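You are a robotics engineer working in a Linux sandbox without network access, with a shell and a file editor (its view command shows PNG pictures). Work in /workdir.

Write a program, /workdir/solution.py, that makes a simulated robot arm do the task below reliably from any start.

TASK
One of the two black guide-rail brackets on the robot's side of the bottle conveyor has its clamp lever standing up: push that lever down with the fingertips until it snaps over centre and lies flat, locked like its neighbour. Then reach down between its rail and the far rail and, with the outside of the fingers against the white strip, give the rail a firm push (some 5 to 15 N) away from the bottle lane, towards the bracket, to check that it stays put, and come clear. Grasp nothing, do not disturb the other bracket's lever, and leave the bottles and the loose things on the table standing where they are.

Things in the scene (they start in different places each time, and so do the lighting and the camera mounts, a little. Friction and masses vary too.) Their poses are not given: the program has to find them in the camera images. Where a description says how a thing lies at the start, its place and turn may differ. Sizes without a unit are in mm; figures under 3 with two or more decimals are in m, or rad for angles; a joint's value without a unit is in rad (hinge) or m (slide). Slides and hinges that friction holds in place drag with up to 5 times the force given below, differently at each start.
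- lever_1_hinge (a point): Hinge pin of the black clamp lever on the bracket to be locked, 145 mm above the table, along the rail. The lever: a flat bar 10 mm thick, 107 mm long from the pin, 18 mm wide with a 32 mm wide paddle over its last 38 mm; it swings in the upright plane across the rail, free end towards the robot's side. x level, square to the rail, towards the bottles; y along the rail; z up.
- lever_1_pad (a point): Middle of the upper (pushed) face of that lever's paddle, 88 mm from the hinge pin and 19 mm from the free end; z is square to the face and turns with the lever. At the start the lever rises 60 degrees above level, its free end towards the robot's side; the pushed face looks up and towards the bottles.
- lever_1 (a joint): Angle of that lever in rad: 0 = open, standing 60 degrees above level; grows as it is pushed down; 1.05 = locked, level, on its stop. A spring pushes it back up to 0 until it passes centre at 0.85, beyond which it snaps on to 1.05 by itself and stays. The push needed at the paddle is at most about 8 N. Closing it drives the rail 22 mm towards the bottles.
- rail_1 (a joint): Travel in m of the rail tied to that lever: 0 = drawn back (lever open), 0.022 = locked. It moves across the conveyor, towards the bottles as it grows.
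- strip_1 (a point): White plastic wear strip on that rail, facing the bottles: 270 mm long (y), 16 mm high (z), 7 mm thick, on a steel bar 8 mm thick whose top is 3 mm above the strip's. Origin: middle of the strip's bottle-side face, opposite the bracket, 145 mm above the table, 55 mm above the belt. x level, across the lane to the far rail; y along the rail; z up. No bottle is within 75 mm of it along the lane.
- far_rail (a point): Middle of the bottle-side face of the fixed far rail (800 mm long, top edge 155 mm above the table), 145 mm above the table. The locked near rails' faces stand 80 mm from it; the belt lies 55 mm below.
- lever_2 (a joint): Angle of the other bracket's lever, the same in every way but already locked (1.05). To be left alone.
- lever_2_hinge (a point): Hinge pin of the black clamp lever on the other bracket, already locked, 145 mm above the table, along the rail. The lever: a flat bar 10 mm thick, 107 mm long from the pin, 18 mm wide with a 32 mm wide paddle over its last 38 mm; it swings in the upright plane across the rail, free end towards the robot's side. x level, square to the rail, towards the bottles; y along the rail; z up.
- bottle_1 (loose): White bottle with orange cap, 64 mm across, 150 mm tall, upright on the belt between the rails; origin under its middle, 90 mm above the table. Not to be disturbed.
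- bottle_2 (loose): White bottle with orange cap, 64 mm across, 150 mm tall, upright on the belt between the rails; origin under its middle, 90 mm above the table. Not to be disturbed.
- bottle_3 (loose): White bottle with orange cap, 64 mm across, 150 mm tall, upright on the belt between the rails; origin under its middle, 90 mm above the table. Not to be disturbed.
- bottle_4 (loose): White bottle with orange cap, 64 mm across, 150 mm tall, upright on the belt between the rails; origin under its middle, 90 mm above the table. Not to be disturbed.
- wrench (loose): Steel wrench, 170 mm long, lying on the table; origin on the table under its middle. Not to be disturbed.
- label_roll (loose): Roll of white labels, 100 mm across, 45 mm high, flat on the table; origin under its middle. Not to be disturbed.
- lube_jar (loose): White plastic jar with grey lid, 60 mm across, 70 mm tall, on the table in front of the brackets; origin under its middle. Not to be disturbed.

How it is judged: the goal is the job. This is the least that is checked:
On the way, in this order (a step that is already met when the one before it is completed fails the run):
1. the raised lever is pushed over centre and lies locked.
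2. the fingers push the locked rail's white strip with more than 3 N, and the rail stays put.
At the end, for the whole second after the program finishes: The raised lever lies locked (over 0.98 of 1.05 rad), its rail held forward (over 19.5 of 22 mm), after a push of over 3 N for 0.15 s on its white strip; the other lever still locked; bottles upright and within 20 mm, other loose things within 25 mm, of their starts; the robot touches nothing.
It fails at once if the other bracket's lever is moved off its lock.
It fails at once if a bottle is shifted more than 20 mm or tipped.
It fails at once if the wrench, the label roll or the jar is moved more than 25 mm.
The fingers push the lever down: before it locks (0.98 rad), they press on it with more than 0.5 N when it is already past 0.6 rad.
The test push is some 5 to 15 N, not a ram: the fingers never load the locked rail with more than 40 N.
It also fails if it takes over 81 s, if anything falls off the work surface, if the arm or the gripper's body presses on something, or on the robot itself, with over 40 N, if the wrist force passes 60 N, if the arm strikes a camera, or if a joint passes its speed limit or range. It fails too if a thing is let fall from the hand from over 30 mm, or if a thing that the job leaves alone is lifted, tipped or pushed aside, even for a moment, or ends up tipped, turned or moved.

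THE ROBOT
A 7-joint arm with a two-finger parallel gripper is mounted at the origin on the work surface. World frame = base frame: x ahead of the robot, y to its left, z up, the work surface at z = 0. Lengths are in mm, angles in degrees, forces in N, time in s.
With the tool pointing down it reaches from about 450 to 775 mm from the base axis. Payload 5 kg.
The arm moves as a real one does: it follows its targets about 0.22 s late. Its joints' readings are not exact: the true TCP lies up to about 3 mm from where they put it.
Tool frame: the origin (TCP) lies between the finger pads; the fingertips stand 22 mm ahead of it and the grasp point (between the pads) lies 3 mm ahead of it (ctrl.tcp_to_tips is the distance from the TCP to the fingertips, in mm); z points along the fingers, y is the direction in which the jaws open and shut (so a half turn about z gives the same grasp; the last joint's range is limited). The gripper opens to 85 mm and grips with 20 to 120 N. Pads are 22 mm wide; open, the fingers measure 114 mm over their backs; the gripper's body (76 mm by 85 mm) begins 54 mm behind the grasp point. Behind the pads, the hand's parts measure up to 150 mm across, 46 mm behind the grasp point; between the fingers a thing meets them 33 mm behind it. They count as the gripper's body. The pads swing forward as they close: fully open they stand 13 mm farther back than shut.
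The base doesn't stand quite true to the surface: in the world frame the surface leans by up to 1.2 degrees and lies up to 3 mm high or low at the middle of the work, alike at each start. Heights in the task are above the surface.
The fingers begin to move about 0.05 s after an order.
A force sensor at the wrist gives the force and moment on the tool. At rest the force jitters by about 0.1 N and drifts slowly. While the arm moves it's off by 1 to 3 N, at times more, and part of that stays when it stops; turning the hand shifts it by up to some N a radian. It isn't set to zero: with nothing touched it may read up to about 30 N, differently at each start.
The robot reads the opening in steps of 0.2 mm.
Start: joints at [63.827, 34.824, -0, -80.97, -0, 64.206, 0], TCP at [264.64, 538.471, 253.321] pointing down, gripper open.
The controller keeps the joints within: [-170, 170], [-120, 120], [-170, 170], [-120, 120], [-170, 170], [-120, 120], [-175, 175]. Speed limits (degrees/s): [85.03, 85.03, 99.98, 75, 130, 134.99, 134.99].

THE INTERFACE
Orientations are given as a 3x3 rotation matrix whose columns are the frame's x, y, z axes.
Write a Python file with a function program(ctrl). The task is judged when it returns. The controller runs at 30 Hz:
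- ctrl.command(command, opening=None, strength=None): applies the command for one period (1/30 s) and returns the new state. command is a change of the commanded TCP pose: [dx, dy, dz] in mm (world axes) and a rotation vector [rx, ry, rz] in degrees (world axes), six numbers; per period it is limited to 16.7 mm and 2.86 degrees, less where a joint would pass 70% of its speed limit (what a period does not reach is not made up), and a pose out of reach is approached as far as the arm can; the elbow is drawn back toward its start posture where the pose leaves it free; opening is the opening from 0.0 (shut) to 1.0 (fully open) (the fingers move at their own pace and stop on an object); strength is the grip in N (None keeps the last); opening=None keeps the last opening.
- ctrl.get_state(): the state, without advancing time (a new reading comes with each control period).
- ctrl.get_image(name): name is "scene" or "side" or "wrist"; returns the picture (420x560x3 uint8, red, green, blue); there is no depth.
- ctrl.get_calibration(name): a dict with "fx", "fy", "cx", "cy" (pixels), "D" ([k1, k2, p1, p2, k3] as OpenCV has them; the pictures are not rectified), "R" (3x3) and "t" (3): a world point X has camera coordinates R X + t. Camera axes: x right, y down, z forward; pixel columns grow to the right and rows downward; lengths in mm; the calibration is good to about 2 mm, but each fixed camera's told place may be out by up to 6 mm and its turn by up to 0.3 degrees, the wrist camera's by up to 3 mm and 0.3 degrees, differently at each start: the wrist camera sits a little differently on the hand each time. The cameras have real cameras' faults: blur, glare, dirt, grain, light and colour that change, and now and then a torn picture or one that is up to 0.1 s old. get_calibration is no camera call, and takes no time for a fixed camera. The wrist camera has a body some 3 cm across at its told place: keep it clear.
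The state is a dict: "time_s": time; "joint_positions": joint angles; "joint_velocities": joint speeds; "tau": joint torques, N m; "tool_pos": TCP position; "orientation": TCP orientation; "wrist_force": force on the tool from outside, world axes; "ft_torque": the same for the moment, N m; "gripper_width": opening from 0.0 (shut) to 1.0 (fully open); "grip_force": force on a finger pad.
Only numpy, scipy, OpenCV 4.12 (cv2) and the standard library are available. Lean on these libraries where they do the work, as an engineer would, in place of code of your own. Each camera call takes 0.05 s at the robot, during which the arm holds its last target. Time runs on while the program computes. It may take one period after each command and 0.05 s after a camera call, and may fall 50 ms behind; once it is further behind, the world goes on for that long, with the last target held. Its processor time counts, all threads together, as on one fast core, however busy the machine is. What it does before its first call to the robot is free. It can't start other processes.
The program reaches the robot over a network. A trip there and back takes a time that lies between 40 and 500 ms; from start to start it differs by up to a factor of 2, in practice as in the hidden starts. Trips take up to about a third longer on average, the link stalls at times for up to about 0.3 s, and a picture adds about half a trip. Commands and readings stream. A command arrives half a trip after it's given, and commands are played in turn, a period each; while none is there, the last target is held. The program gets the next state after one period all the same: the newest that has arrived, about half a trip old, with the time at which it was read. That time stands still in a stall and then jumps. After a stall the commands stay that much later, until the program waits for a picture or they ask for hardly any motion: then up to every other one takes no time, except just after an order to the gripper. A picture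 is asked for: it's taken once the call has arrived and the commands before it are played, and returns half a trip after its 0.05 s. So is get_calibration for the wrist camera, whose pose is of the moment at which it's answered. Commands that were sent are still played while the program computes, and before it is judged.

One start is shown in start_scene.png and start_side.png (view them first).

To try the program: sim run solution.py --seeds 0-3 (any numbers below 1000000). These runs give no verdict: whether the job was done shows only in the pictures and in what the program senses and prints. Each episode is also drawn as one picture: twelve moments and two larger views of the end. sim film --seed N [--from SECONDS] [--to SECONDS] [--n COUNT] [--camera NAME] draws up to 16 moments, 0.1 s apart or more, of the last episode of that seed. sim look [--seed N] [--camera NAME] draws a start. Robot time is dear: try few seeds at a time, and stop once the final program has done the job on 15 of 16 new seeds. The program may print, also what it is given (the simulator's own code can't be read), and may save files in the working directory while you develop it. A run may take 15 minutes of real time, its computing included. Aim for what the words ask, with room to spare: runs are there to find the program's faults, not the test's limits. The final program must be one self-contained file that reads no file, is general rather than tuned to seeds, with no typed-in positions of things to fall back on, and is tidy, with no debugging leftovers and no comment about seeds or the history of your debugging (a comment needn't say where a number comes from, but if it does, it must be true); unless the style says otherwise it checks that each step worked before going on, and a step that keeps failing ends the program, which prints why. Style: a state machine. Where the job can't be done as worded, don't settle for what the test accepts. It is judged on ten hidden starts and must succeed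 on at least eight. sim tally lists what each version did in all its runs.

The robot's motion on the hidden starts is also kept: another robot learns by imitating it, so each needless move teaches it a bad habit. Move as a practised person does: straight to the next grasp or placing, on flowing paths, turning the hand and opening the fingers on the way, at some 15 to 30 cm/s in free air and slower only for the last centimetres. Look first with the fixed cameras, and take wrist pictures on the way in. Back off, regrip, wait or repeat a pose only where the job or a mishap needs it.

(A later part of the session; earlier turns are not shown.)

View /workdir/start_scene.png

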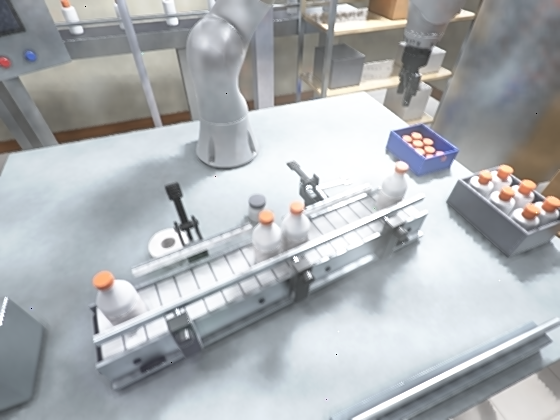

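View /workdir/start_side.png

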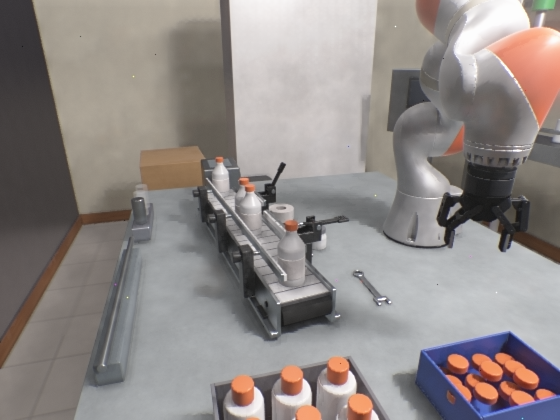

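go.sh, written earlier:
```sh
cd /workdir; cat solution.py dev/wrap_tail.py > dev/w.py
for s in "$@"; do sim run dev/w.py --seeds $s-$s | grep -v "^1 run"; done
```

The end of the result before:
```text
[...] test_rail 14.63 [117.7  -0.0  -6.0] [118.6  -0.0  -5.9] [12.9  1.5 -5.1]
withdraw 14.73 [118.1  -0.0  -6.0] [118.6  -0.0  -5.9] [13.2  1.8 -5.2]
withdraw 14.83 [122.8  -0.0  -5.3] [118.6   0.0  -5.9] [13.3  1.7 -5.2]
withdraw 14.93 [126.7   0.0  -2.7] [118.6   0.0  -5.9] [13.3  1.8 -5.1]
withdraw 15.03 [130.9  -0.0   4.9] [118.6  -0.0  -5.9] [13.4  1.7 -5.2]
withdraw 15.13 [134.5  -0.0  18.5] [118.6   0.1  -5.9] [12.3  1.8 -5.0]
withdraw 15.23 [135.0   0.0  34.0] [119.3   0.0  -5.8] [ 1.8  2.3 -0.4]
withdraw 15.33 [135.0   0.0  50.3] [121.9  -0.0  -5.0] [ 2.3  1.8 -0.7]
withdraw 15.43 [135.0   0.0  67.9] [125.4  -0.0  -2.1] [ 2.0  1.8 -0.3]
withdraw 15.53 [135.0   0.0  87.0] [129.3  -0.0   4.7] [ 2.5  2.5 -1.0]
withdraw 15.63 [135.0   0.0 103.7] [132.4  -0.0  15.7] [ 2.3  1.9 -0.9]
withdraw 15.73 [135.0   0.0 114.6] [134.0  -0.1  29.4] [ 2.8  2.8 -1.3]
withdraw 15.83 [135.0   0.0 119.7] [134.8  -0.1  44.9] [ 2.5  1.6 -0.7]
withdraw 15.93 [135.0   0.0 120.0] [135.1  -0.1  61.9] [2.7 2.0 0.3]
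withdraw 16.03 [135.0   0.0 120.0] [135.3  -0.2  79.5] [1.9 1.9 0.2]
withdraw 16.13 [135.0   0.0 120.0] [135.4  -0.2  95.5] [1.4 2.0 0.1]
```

View /workdir/pics/film_16_1.png

```bash
cd /workdir/dev; bash go.sh 10 5 6 4; python3 an.py 1 2 3 4
```

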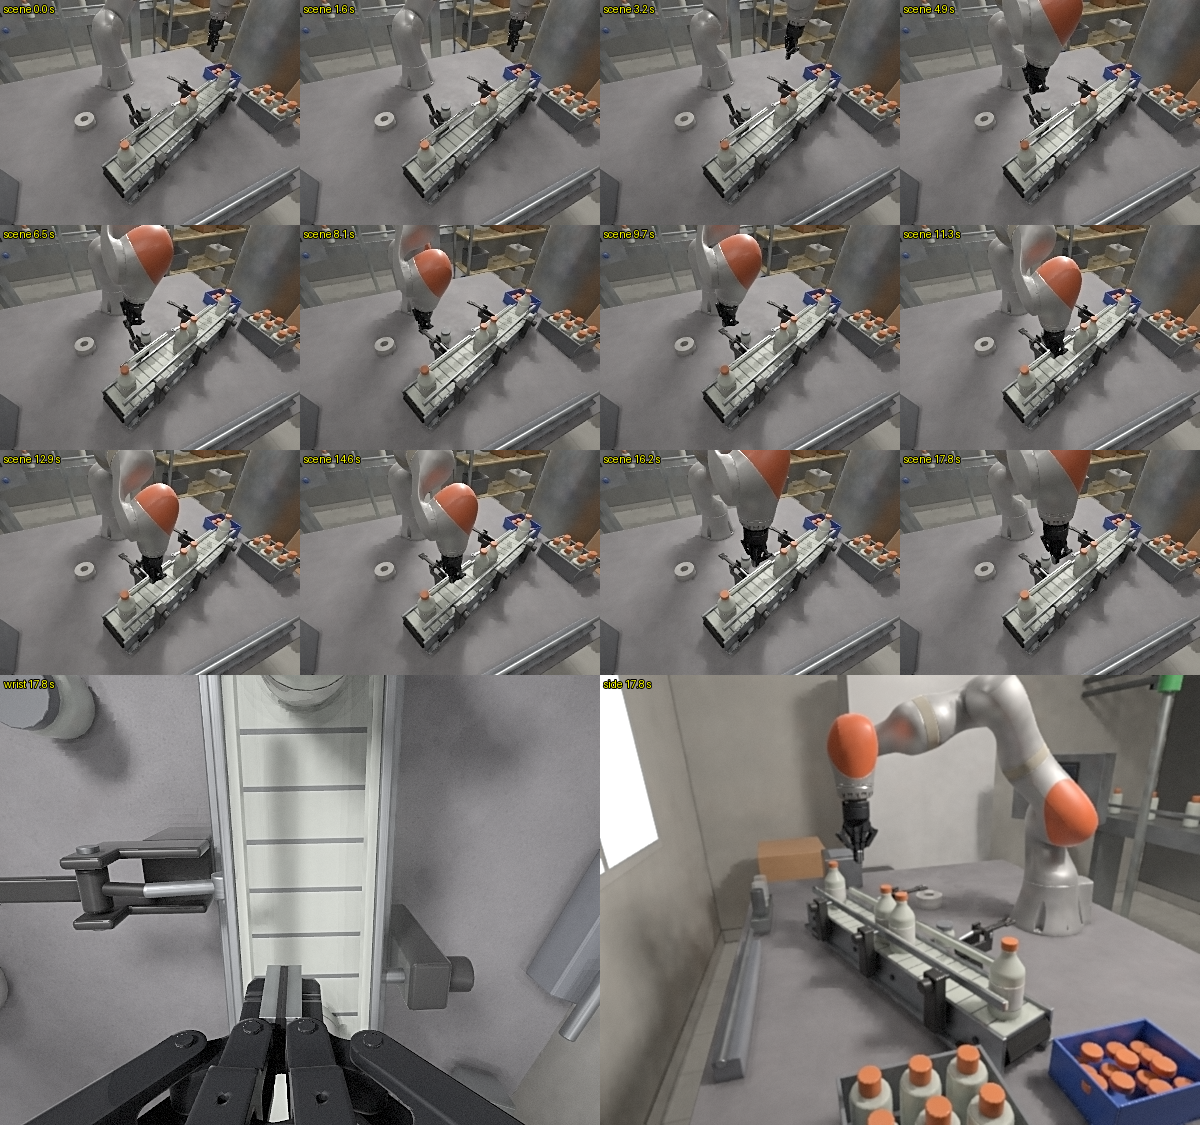

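```text
seed 10: ran (16.9 s, 0.08 s of it while the program computed)
  peaks (forces smoothed over 0.04 s; joint_speed as a share of its limit): {'wrist_N': 13.4, 'joint_speed': 0.37}
  printed:
    Lever locked; its rail stayed put under 12.0 N.
    run 1
seed 10 drawn, picture: /workdir/pics/film_17_10.png
seed 5: ran (16.16 s, 0.1 s of it while the program computed)
  peaks (forces smoothed over 0.04 s; joint_speed as a share of its limit): {'wrist_N': 12.77, 'joint_speed': 0.45}
  printed:
    Lever locked; its rail stayed put under 11.4 N.
    run 2
seed 5 drawn, picture: /workdir/pics/film_18_5.png
seed 6: ran (15.83 s, 0.09 s of it while the program computed)
  peaks (forces smoothed over 0.04 s; joint_speed as a share of its limit): {'wrist_N': 11.3, 'joint_speed': 0.44}
  printed:
    Lever locked; its rail stayed put under 10.4 N.
    run 3
seed 6 drawn, picture: /workdir/pics/film_19_6.png
seed 4: ran (17.85 s, 0.11 s of it while the program computed)
  peaks (forces smoothed over 0.04 s; joint_speed as a share of its limit): {'wrist_N': 12.52, 'joint_speed': 0.41}
  printed:
    Lever locked; its rail stayed put under 11.4 N.
    run 4
seed 4 drawn, picture: /workdir/pics/film_20_4.png
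run 1 pin [ 441.1 -255.9  143.8] yaw -7.0 q4min -109 q6max 86 appro 1.3 aim 4.8 push_ 5.7 check 8.1 enter 9.6 test_ 11.3 withd 13.9
    sur1 [0.0 7.8 0.2] 0.83; sur1 [ 4.1  7.8 -3.0] 0.90; aim1 [1.6 0.7 4.2] 0.67; che0 [-0.6 -1.8  1.0] 0.64;
    lever peak 10.6 first [-30.4  -0.0  80.3] last [-82.6  -0.2  37.4] lowest 16.1
    strip touch [121.0   0.0  -6.0] peak [12.2 -0.8 -5.8] cmd [119.7  -0.0  -6.0] act [120.5  -0.0  -5.9] t>5N 0.90
run 2 pin [600.5 171.4 138.5] yaw -17.3 q4min -84 q6max 95 appro 0.9 aim 3.3 push_ 4.0 check 6.4 enter 7.8 test_ 9.5 withd 13.2
    sur1 [ 7.7 -5.1  4.9] 0.81; sur1 [ 1.6 -0.5 -5.8] 0.77; aim1 [-0.1  0.2  0.3] 0.85; che0 [-0.6 -1.0  0.7] 0.75;
    lever peak 11.3 first [-36.8   0.1  77.8] last [-84.6   0.1  33.8] lowest 16.1
    strip touch [116.3   0.0  -6.0] peak [11.7  1.2 -4.7] cmd [114.9   0.0  -6.0] act [115.8  -0.0  -5.9] t>5N 0.83
run 3 pin [482.9 233.4 141.2] yaw -0.5 q4min -96 q6max 87 appro 0.9 aim 2.8 push_ 3.5 check 5.9 enter 7.3 test_ 9.0 withd 12.9
    sur1 [ 6.1 -2.8  4.1] 0.89; sur1 [-3.1  3.8 -3.5] 0.94; aim1 [ 0.2 -0.4 -0.1] 0.74; che0 [-0.5 -0.8  0.5] 0.72;
    lever peak 11.4 first [-38.2   0.1  77.2] last [-84.3   0.1  34.3] lowest 16.1
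    strip touch [115.8   0.0  -6.0] peak [10.6  0.4 -4.3] cmd [114.5  -0.0  -6.0] act [115.3   0.0  -5.9] t>5N 0.80
run 4 pin [528.3 -63.8 143.2] yaw 14.9 q4min -96 q6max 88 appro 1.2 aim 4.2 push_ 5.0 check 7.4 enter 8.9 test_ 10.6 withd 14.8
    sur1 [-3.6  1.4  1.7] 0.78; sur1 [ 3.3  0.4 -5.8] 0.92; aim1 [ 0.1 -0.0  0.2] 0.73; che0 [-1.8  0.4  0.5] 0.83;
    lever peak 12.1 first [-35.1  -0.0  78.5] last [-85.0  -0.0  33.1] lowest 16.1
    strip touch [116.4   0.0  -5.9] peak [11.6 -0.5 -5.4] cmd [115.1   0.0  -6.0] act [116.0   0.1  -5.9] t>5N 0.90
```

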